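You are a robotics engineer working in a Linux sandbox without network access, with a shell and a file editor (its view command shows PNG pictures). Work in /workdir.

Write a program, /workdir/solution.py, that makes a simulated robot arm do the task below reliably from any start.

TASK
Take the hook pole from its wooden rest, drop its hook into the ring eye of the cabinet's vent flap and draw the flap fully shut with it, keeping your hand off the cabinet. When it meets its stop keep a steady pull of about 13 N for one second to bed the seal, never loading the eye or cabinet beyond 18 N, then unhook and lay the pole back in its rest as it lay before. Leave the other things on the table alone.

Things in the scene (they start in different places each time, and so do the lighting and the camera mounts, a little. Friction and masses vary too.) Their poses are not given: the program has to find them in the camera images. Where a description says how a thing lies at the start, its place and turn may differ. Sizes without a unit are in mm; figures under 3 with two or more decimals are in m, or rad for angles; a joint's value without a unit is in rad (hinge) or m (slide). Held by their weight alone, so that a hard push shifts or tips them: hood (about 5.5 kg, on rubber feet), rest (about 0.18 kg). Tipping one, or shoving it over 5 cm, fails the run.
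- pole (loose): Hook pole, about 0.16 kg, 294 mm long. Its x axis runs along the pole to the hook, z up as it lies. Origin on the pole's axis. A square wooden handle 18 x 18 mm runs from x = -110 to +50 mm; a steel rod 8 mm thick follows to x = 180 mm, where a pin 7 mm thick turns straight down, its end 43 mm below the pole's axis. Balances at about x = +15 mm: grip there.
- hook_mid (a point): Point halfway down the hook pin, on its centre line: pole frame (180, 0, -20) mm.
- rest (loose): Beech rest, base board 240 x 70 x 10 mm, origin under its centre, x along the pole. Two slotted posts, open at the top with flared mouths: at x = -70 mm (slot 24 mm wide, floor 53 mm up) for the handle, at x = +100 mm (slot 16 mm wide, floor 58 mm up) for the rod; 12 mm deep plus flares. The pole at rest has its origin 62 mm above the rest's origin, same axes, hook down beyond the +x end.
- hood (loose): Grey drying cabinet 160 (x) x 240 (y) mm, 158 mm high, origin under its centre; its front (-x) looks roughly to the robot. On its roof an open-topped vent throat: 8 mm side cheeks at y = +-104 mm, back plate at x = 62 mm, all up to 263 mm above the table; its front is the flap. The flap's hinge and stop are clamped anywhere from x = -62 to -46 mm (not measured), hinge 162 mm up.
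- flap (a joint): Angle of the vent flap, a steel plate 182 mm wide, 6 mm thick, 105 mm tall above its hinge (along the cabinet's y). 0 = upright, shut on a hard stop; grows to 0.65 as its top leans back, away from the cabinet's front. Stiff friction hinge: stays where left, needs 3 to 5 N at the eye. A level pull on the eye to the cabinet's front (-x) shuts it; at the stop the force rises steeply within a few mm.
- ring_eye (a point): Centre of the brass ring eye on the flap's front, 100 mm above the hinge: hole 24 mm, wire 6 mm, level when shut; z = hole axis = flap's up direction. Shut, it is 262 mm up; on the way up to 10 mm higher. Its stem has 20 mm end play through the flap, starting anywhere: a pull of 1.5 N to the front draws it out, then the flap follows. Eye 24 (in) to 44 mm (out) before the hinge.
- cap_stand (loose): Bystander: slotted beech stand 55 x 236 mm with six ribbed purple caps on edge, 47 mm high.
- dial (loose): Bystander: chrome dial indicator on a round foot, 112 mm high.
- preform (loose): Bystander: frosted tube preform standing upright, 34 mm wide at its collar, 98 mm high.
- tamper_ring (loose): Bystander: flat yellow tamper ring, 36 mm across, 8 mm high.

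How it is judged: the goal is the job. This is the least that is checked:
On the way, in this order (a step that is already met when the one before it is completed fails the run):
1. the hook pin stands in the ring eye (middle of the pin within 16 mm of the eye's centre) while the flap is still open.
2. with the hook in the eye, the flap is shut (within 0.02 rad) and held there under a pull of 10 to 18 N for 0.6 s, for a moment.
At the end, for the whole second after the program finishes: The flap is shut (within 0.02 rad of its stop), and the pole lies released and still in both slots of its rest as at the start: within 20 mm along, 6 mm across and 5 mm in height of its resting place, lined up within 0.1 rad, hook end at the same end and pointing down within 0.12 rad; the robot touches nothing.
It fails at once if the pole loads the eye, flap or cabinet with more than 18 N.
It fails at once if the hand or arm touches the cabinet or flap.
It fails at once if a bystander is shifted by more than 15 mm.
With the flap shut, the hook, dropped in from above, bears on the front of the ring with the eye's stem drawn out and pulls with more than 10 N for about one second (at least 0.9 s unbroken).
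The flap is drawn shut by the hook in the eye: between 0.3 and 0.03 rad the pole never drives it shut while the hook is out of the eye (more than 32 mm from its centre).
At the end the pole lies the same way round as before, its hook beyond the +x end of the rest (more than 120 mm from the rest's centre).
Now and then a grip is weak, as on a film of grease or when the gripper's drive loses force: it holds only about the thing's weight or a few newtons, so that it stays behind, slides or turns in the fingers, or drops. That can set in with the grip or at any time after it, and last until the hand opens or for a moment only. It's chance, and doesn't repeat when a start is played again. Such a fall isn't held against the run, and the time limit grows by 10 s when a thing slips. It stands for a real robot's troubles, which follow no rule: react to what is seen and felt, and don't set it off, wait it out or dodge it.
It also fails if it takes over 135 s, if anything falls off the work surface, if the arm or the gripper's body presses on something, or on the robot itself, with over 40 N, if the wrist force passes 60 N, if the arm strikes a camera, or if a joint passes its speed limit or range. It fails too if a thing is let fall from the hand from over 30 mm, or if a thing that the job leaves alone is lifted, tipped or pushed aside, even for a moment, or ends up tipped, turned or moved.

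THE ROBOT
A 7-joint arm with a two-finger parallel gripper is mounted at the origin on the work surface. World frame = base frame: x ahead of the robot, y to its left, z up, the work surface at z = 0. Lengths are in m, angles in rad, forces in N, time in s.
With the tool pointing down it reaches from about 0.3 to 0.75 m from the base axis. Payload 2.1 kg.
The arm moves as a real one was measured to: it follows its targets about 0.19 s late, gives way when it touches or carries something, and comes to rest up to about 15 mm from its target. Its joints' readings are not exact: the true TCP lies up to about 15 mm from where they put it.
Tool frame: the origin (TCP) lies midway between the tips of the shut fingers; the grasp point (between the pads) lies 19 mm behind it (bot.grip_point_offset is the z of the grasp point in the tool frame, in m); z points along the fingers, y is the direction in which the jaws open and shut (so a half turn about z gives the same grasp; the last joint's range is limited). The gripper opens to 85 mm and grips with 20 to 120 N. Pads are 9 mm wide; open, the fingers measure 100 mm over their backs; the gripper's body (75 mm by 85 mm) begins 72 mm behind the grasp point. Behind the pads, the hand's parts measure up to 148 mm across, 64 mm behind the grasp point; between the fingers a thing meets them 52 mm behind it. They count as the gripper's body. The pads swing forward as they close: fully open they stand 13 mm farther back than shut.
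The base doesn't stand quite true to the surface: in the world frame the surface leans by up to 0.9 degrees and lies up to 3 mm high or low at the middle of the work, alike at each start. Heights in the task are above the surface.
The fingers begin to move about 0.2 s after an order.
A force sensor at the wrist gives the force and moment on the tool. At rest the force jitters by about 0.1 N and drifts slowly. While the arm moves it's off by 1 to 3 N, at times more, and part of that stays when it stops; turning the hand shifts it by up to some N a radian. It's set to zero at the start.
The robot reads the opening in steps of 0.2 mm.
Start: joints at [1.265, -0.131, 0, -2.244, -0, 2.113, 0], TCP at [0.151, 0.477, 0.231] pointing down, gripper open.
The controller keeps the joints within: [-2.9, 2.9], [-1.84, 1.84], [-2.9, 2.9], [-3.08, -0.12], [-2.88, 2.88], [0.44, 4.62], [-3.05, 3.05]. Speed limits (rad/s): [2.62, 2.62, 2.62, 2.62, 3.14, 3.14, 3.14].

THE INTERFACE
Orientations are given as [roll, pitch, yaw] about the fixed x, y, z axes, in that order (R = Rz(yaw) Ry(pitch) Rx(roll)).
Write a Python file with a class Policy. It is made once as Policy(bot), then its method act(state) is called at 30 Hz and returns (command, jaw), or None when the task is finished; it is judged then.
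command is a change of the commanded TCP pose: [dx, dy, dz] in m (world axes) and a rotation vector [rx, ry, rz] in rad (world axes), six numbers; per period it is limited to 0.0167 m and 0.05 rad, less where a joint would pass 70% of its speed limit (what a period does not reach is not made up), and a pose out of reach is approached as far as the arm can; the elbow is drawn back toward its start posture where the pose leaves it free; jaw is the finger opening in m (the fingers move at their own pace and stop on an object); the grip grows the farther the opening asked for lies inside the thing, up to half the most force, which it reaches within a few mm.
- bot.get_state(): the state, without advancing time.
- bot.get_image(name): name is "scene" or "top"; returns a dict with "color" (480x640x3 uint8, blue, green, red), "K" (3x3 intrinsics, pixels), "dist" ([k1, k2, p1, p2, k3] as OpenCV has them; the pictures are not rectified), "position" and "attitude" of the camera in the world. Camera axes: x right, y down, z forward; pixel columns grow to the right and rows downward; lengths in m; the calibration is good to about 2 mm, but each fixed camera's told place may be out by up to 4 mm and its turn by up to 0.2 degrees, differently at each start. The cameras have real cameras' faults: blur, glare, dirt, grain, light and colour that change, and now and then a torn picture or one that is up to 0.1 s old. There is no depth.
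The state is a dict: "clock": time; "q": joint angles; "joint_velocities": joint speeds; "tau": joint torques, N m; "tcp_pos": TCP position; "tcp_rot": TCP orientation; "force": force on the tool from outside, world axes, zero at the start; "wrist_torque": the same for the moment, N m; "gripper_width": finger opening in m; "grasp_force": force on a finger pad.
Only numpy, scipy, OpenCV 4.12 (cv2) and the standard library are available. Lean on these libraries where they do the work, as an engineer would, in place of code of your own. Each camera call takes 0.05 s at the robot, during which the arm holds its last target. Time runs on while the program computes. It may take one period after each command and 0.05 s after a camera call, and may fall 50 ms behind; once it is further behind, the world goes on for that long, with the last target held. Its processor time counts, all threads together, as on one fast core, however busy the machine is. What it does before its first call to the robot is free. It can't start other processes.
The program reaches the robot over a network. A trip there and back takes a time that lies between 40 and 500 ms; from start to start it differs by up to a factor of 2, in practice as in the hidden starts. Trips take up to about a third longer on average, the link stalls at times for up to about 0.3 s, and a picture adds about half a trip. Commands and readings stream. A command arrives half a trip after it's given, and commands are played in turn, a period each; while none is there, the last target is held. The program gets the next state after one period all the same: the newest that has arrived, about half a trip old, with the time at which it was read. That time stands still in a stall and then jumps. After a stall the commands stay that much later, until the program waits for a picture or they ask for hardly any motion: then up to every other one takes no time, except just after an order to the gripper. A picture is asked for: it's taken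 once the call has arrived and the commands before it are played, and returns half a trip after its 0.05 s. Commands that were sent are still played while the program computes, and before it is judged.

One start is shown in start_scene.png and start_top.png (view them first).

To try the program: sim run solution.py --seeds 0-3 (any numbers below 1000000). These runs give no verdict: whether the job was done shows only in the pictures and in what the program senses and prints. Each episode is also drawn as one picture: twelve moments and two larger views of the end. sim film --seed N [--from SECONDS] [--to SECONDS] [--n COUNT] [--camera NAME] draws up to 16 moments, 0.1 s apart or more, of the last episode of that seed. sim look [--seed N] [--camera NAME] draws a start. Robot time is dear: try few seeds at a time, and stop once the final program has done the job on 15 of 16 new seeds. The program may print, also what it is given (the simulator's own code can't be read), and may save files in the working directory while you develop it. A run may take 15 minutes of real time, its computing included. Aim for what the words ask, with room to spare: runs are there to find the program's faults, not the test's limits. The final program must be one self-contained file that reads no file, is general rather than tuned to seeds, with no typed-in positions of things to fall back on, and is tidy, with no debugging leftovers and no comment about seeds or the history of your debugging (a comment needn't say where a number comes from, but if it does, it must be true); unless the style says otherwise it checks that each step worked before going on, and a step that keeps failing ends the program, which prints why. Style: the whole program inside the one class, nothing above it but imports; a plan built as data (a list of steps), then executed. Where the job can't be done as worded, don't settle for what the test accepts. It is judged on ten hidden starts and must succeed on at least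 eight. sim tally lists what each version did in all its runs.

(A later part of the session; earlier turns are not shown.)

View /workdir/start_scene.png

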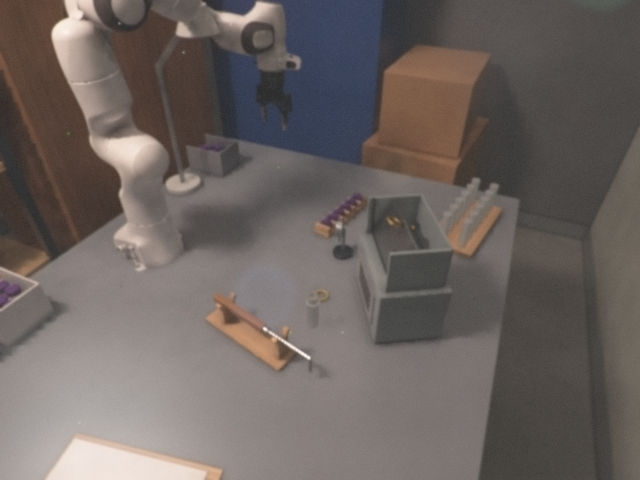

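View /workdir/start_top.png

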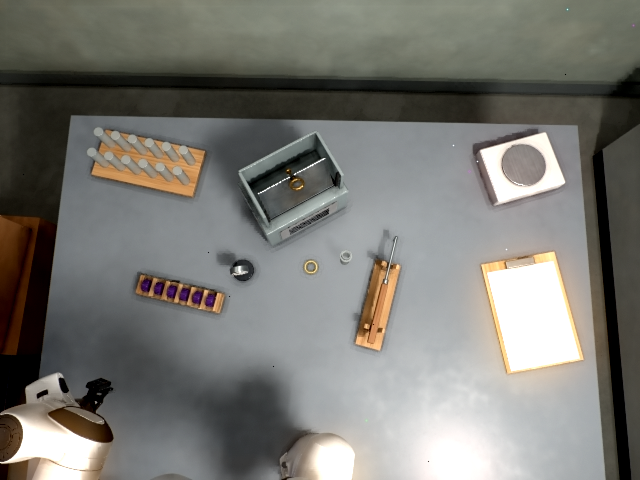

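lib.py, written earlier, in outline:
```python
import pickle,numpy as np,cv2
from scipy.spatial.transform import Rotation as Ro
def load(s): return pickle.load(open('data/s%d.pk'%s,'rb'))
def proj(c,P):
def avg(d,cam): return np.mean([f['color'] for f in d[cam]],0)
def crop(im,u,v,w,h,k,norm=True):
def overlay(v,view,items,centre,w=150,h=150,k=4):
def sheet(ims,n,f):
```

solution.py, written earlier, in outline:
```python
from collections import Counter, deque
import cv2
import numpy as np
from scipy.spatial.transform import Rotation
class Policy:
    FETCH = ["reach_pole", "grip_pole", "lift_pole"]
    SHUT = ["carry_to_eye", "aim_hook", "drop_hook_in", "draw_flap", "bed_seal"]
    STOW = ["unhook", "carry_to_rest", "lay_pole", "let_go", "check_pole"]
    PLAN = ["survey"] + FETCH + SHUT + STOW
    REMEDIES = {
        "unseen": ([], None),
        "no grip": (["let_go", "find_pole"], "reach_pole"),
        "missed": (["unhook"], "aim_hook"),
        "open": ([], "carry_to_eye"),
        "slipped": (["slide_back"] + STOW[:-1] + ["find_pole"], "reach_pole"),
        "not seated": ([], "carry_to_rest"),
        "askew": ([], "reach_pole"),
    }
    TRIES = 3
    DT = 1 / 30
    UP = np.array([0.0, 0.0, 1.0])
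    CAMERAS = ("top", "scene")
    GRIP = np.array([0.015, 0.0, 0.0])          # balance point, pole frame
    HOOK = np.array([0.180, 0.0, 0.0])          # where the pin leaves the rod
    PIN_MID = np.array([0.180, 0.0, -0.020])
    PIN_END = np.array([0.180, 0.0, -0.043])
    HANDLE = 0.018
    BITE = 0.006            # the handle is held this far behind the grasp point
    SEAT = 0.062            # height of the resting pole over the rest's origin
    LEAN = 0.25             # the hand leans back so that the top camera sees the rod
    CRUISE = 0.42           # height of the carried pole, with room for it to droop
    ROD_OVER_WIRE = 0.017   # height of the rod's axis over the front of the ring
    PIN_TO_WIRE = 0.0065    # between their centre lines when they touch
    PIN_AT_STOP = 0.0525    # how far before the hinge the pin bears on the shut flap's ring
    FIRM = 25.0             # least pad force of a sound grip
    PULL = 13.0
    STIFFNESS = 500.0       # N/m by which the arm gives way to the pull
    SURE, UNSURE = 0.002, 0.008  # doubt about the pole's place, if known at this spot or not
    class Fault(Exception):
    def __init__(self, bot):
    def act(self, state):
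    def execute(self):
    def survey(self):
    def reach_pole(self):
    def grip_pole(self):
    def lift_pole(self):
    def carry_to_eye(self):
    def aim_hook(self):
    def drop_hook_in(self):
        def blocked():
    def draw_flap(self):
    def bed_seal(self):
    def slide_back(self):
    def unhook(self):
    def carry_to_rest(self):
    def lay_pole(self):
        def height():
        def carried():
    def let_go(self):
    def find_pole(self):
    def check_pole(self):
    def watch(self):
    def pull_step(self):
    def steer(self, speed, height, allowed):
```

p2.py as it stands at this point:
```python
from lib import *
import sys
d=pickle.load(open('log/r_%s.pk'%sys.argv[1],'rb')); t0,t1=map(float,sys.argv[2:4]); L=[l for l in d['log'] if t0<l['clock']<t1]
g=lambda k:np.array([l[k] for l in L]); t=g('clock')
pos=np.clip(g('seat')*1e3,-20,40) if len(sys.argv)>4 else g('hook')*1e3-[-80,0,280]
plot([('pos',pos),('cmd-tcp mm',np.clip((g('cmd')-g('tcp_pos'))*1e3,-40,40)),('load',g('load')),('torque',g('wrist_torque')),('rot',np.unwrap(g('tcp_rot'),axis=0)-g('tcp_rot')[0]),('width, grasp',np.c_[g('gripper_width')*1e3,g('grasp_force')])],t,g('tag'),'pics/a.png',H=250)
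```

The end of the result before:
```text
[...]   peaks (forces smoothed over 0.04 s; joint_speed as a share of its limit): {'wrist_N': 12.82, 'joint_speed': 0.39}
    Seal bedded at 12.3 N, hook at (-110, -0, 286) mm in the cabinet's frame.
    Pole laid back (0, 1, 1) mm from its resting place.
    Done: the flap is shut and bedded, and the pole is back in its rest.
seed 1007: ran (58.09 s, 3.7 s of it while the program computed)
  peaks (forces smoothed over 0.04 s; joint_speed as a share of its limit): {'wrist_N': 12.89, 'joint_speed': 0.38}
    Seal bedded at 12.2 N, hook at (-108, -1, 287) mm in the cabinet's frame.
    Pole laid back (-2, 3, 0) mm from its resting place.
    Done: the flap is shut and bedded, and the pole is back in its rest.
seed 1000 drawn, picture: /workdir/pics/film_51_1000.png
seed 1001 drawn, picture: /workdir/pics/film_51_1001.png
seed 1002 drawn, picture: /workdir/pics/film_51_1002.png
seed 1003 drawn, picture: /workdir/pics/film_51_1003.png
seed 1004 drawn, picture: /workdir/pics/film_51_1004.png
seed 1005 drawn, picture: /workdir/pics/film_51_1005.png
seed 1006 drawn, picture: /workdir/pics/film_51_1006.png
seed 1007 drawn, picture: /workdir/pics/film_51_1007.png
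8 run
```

```bash
cd /workdir; grep -o "def [a-z_]*" solution.py | sort | uniq -d; sim run solution.py --seeds 1008-1015 | grep -v "printed"; python3 - <<'E'
import cv2,glob,numpy as np
ims=[]
for s in range(1000,1016):
    im=cv2.imread(sorted(glob.glob('pics/film_*_%d.png'%s))[-1])[675:]
    a=np.hstack([im[100:290,170:450],im[170:425,770:1110][::1]if 0 else cv2.resize(im[150:440,740:1120],(249,190),interpolation=cv2.INTER_AREA)]); cv2.putText(a,str(s),(2,14),0,.5,(0,0,255)); ims.append(a)
cv2.imwrite('pics/a.png',np.vstack([np.hstack(ims[i:i+4]) for i in range(0,16,4)]))
E
```

View /workdir/pics/a.png

```text
def score
seed 1008: ran (61.58 s, 3.82 s of it while the program computed)
  peaks (forces smoothed over 0.04 s; joint_speed as a share of its limit): {'wrist_N': 14.27, 'joint_speed': 0.44}
    Seal bedded at 13.3 N, hook at (-99, -0, 286) mm in the cabinet's frame.
    Pole laid back (0, 0, -1) mm from its resting place.
    Done: the flap is shut and bedded, and the pole is back in its rest.
seed 1009: ran (64.33 s, 3.89 s of it while the program computed)
  peaks (forces smoothed over 0.04 s; joint_speed as a share of its limit): {'wrist_N': 13.92, 'joint_speed': 0.56}
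    Seal bedded at 12.5 N, hook at (-103, -0, 285) mm in the cabinet's frame.
    Pole laid back (2, 0, 0) mm from its resting place.
    Done: the flap is shut and bedded, and the pole is back in its rest.
seed 1010: ran (62.58 s, 3.95 s of it while the program computed)
  peaks (forces smoothed over 0.04 s; joint_speed as a share of its limit): {'wrist_N': 13.52, 'joint_speed': 0.45}
    Seal bedded at 12.8 N, hook at (-105, 1, 286) mm in the cabinet's frame.
    Pole laid back (1, -1, -0) mm from its resting place.
    Done: the flap is shut and bedded, and the pole is back in its rest.
seed 1011: ran (56.83 s, 3.82 s of it while the program computed)
  peaks (forces smoothed over 0.04 s; joint_speed as a share of its limit): {'wrist_N': 13.51, 'joint_speed': 0.34}
    Seal bedded at 12.8 N, hook at (-116, -1, 287) mm in the cabinet's frame.
    Pole laid back (-1, -1, 1) mm from its resting place.
    Done: the flap is shut and bedded, and the pole is back in its rest.
seed 1012: ran (56.98 s, 3.97 s of it while the program computed)
  peaks (forces smoothed over 0.04 s; joint_speed as a share of its limit): {'wrist_N': 13.97, 'joint_speed': 0.32}
    Seal bedded at 13.1 N, hook at (-111, -1, 284) mm in the cabinet's frame.
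    Pole laid back (0, -1, 1) mm from its resting place.
    Done: the flap is shut and bedded, and the pole is back in its rest.
seed 1013: ran (70.92 s, 4.76 s of it while the program computed)
  peaks (forces smoothed over 0.04 s; joint_speed as a share of its limit): {'wrist_N': 13.95, 'joint_speed': 0.43}
    17.7 s, carry_to_eye: the pole has left the fingers
    Seal bedded at 13.0 N, hook at (-107, -0, 286) mm in the cabinet's frame.
    Pole laid back (1, -1, -0) mm from its resting place.
    Done: the flap is shut and bedded, and the pole is back in its rest.
seed 1014: ran (62.68 s, 4.22 s of it while the program computed)
  peaks (forces smoothed over 0.04 s; joint_speed as a share of its limit): {'wrist_N': 13.46, 'joint_speed': 0.36}
    Seal bedded at 13.0 N, hook at (-108, 0, 286) mm in the cabinet's frame.
    Pole laid back (0, -1, -2) mm from its resting place.
    Done: the flap is shut and bedded, and the pole is back in its rest.
seed 1015: ran (59.78 s, 3.95 s of it while the program computed)
  peaks (forces smoothed over 0.04 s; joint_speed as a share of its limit): {'wrist_N': 13.84, 'joint_speed': 0.38}
    Seal bedded at 12.7 N, hook at (-118, -1, 285) mm in the cabinet's frame.
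    Pole laid back (-1, 1, 1) mm from its resting place.
    Done: the flap is shut and bedded, and the pole is back in its rest.
seed 1008 drawn, picture: /workdir/pics/film_59_1008.png
seed 1009 drawn, picture: /workdir/pics/film_59_1009.png
seed 1010 drawn, picture: /workdir/pics/film_59_1010.png
seed 1011 drawn, picture: /workdir/pics/film_59_1011.png
seed 1012 drawn, picture: /workdir/pics/film_59_1012.png
seed 1013 drawn, picture: /workdir/pics/film_59_1013.png
seed 1014 drawn, picture: /workdir/pics/film_59_1014.png
seed 1015 drawn, picture: /workdir/pics/film_59_1015.png
8 run
```

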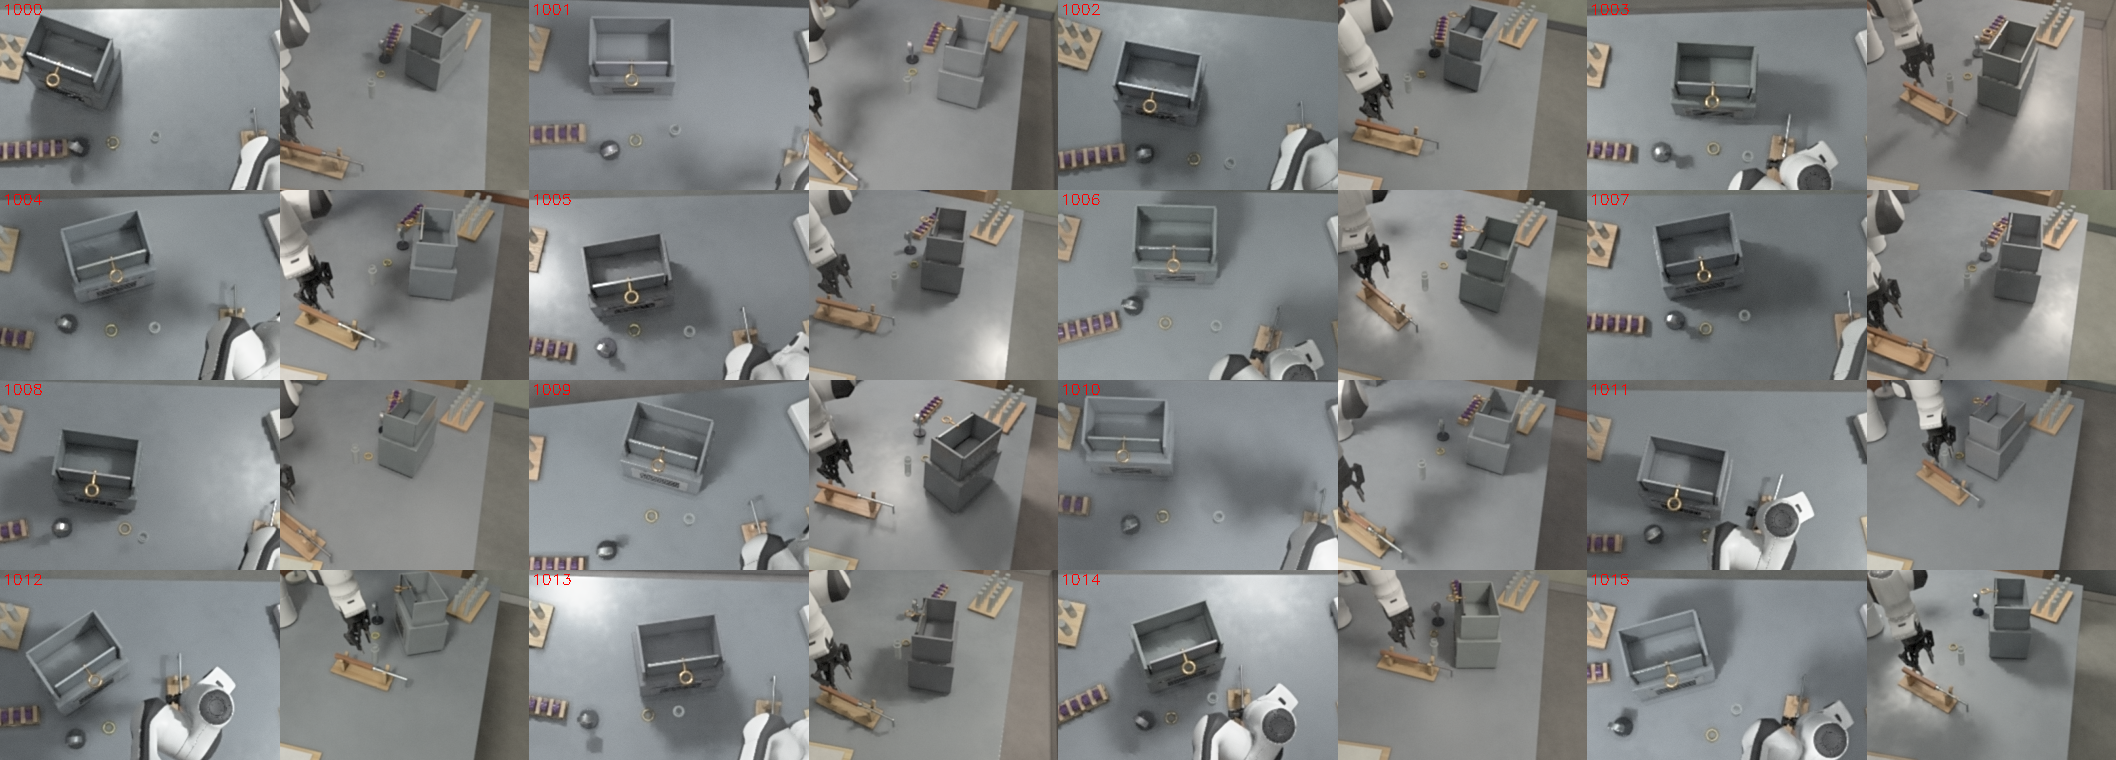

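```bash
cd /workdir; sim film --seed 1013 --from 14 --to 21.5 --n 16; sim film --seed 1011 --from 8 --to 19 --n 12 --camera top; sim tally | tail -25
```

```text
picture: /workdir/pics/part_2_1013.png
picture: /workdir/pics/part_3_1011.png
versions 1-3: 17 runs
version 4, dev.py: 2 runs, on seeds 0,3; peak wrist force 13 N, highest fall 0 mm, largest shift of a thing to be left alone 0 mm
version 5, dev.py: 4 runs, on seeds 6-9; peak wrist force 13 N, highest fall 0 mm, largest shift of a thing to be left alone 0 mm
version 6, dev.py: 12 runs, on seeds 10-21; peak wrist force 14 N, highest fall 0 mm, largest shift of a thing to be left alone 0 mm
version 7, i1.py: 1 runs, on seeds 20; peak wrist force 60 N, highest fall 0 mm, largest shift of a thing to be left alone 0 mm
version 8, i1.py: 1 runs, on seeds 20; peak wrist force 11 N, highest fall 0 mm, largest shift of a thing to be left alone 0 mm
version 9, i2.py: 1 runs, on seeds 13; peak wrist force 6 N, highest fall 54 mm, largest shift of a thing to be left alone 0 mm
version 10, i1.py: 1 runs, on seeds 20; peak wrist force 14 N, highest fall 0 mm, largest shift of a thing to be left alone 0 mm
version 11, i3.py: 1 runs, on seeds 17; peak wrist force 14 N, highest fall 0 mm, largest shift of a thing to be left alone 0 mm
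version 12, i4.py: 1 runs, on seeds 19; peak wrist force 13 N, highest fall 0 mm, largest shift of a thing to be left alone 0 mm
version 13, i2.py: 1 runs, on seeds 15; peak wrist force 14 N, highest fall 0 mm, largest shift of a thing to be left alone 0 mm
version 14, i1.py: 1 runs, on seeds 14; peak wrist force 14 N, highest fall 0 mm, largest shift of a thing to be left alone 0 mm
version 15, solution.py as it stands: 16 runs, on seeds 1000-1015; peak wrist force 14 N, highest fall 17 mm, largest shift of a thing to be left alone 0 mm
```

View /workdir/pics/part_2_1013.png

View /workdir/pics/part_3_1011.png

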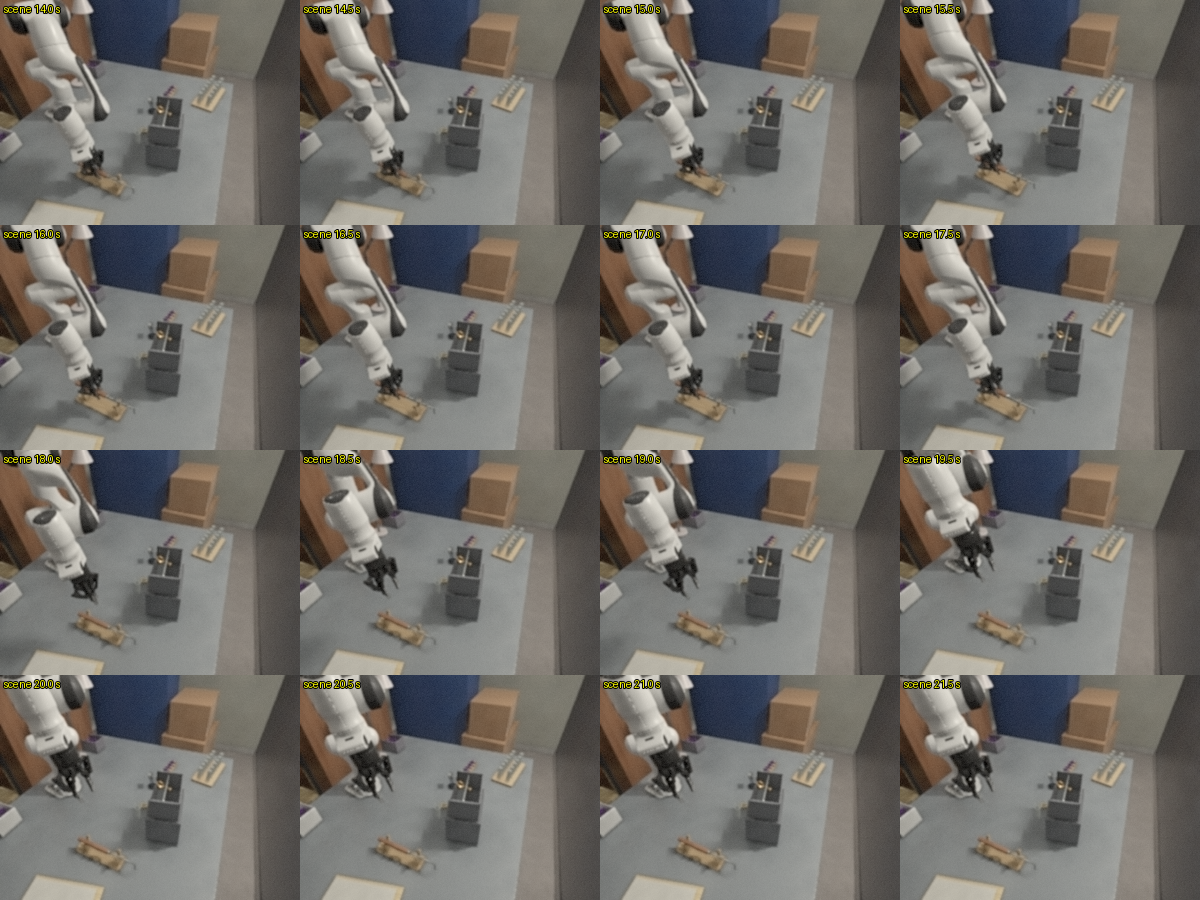

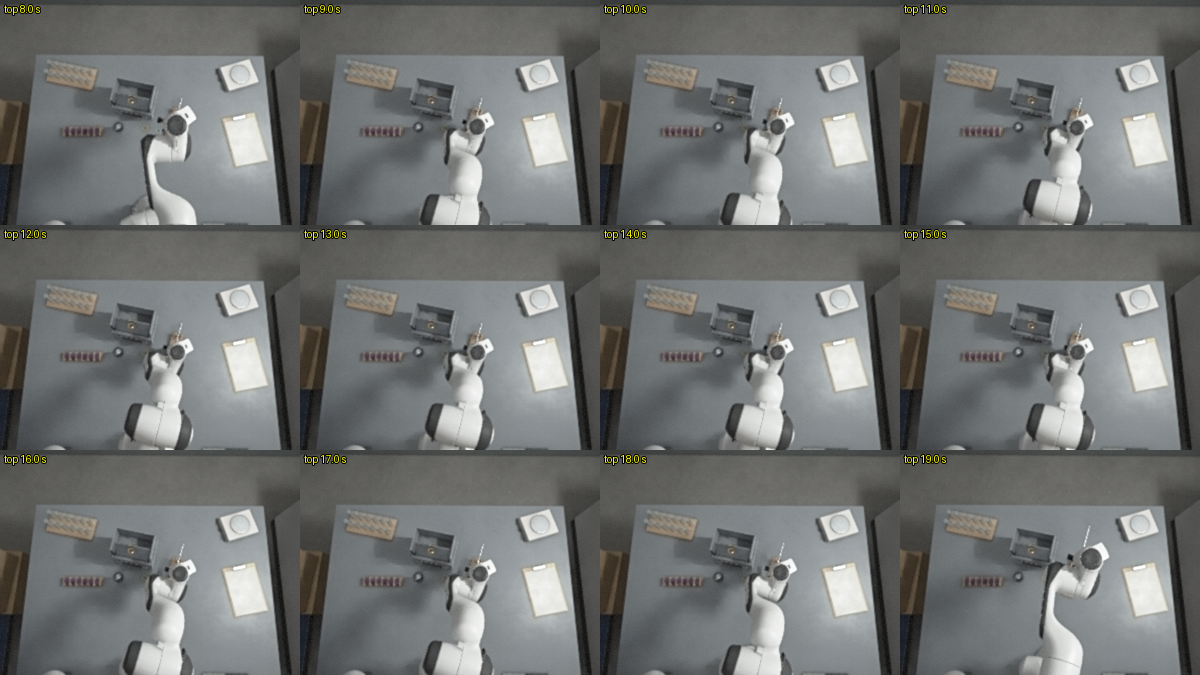

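```bash
cd /workdir; cat > t9.py <<'E'
from lib import *
from solution import Policy
d=pickle.load(open('log/r_27026.pk','rb')); I=d['info']
class B: grip_point_offset=-.0187
for name in('slide_back','unhook','lay_pole'):
    p=Policy(B()); p.hood,p.rest,p.eye,p.flap,p.eye_shifts=[I[k] for k in('hood','rest','eye','flap','eye_shifts')]; p.hinge=-.057
    p.hooked=True; p.force_zero=p.moment_zero=np.zeros(3); p.hold=p.ideal_hold@p.along(.02)
    if name=='lay_pole': p.hold=p.ideal_hold@p.frame([0,0,0,0,-.9,0])
    H=p.hook_at(p.place(p.frame(p.hood),np.array([-.11,0,.28])))@np.linalg.inv(p.hold)
    p.look=lambda *a:None
    def m(*a): p.hold=p.ideal_hold@(p.frame([0,0,0,0,.4,0]) if name=='unhook' else p.along(.02))
    p.measure_pole=m; p.run=getattr(p,name)(); n=0
    try:
        while True:
            q=p.pose(H); r=p.act(dict(clock=n/30,tcp_pos=q[:3],tcp_rot=q[3:],force=np.zeros(3),wrist_torque=np.zeros(3),grasp_force=58,gripper_width=.016)); n+=1
            if r is None: break
            H=p.history[-15]
        print(name,'ended',n)
    except p.Fault as f: print(name,f.args,n)
E
python3 t9.py; mkdir -p dev && mv *.txt *.log *.pk *.sh data log dev/ && for f in *.py; do [ $f = solution.py ] || mv $f dev/; done; rm -rf __pycache__; ls; grep -n -i "seed\|open(\|debug" solution.py; sim tally | tail -1
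```

```text
slide_back ended 403
unhook ('slipped', 'the hook stays in the eye') 110
lay_pole ended 300
dev
pics
solution.py
start_scene.png
start_top.png
version 15, solution.py as it stands: 16 runs, on seeds 1000-1015; peak wrist force 14 N, highest fall 17 mm, largest shift of a thing to be left alone 0 mm
```

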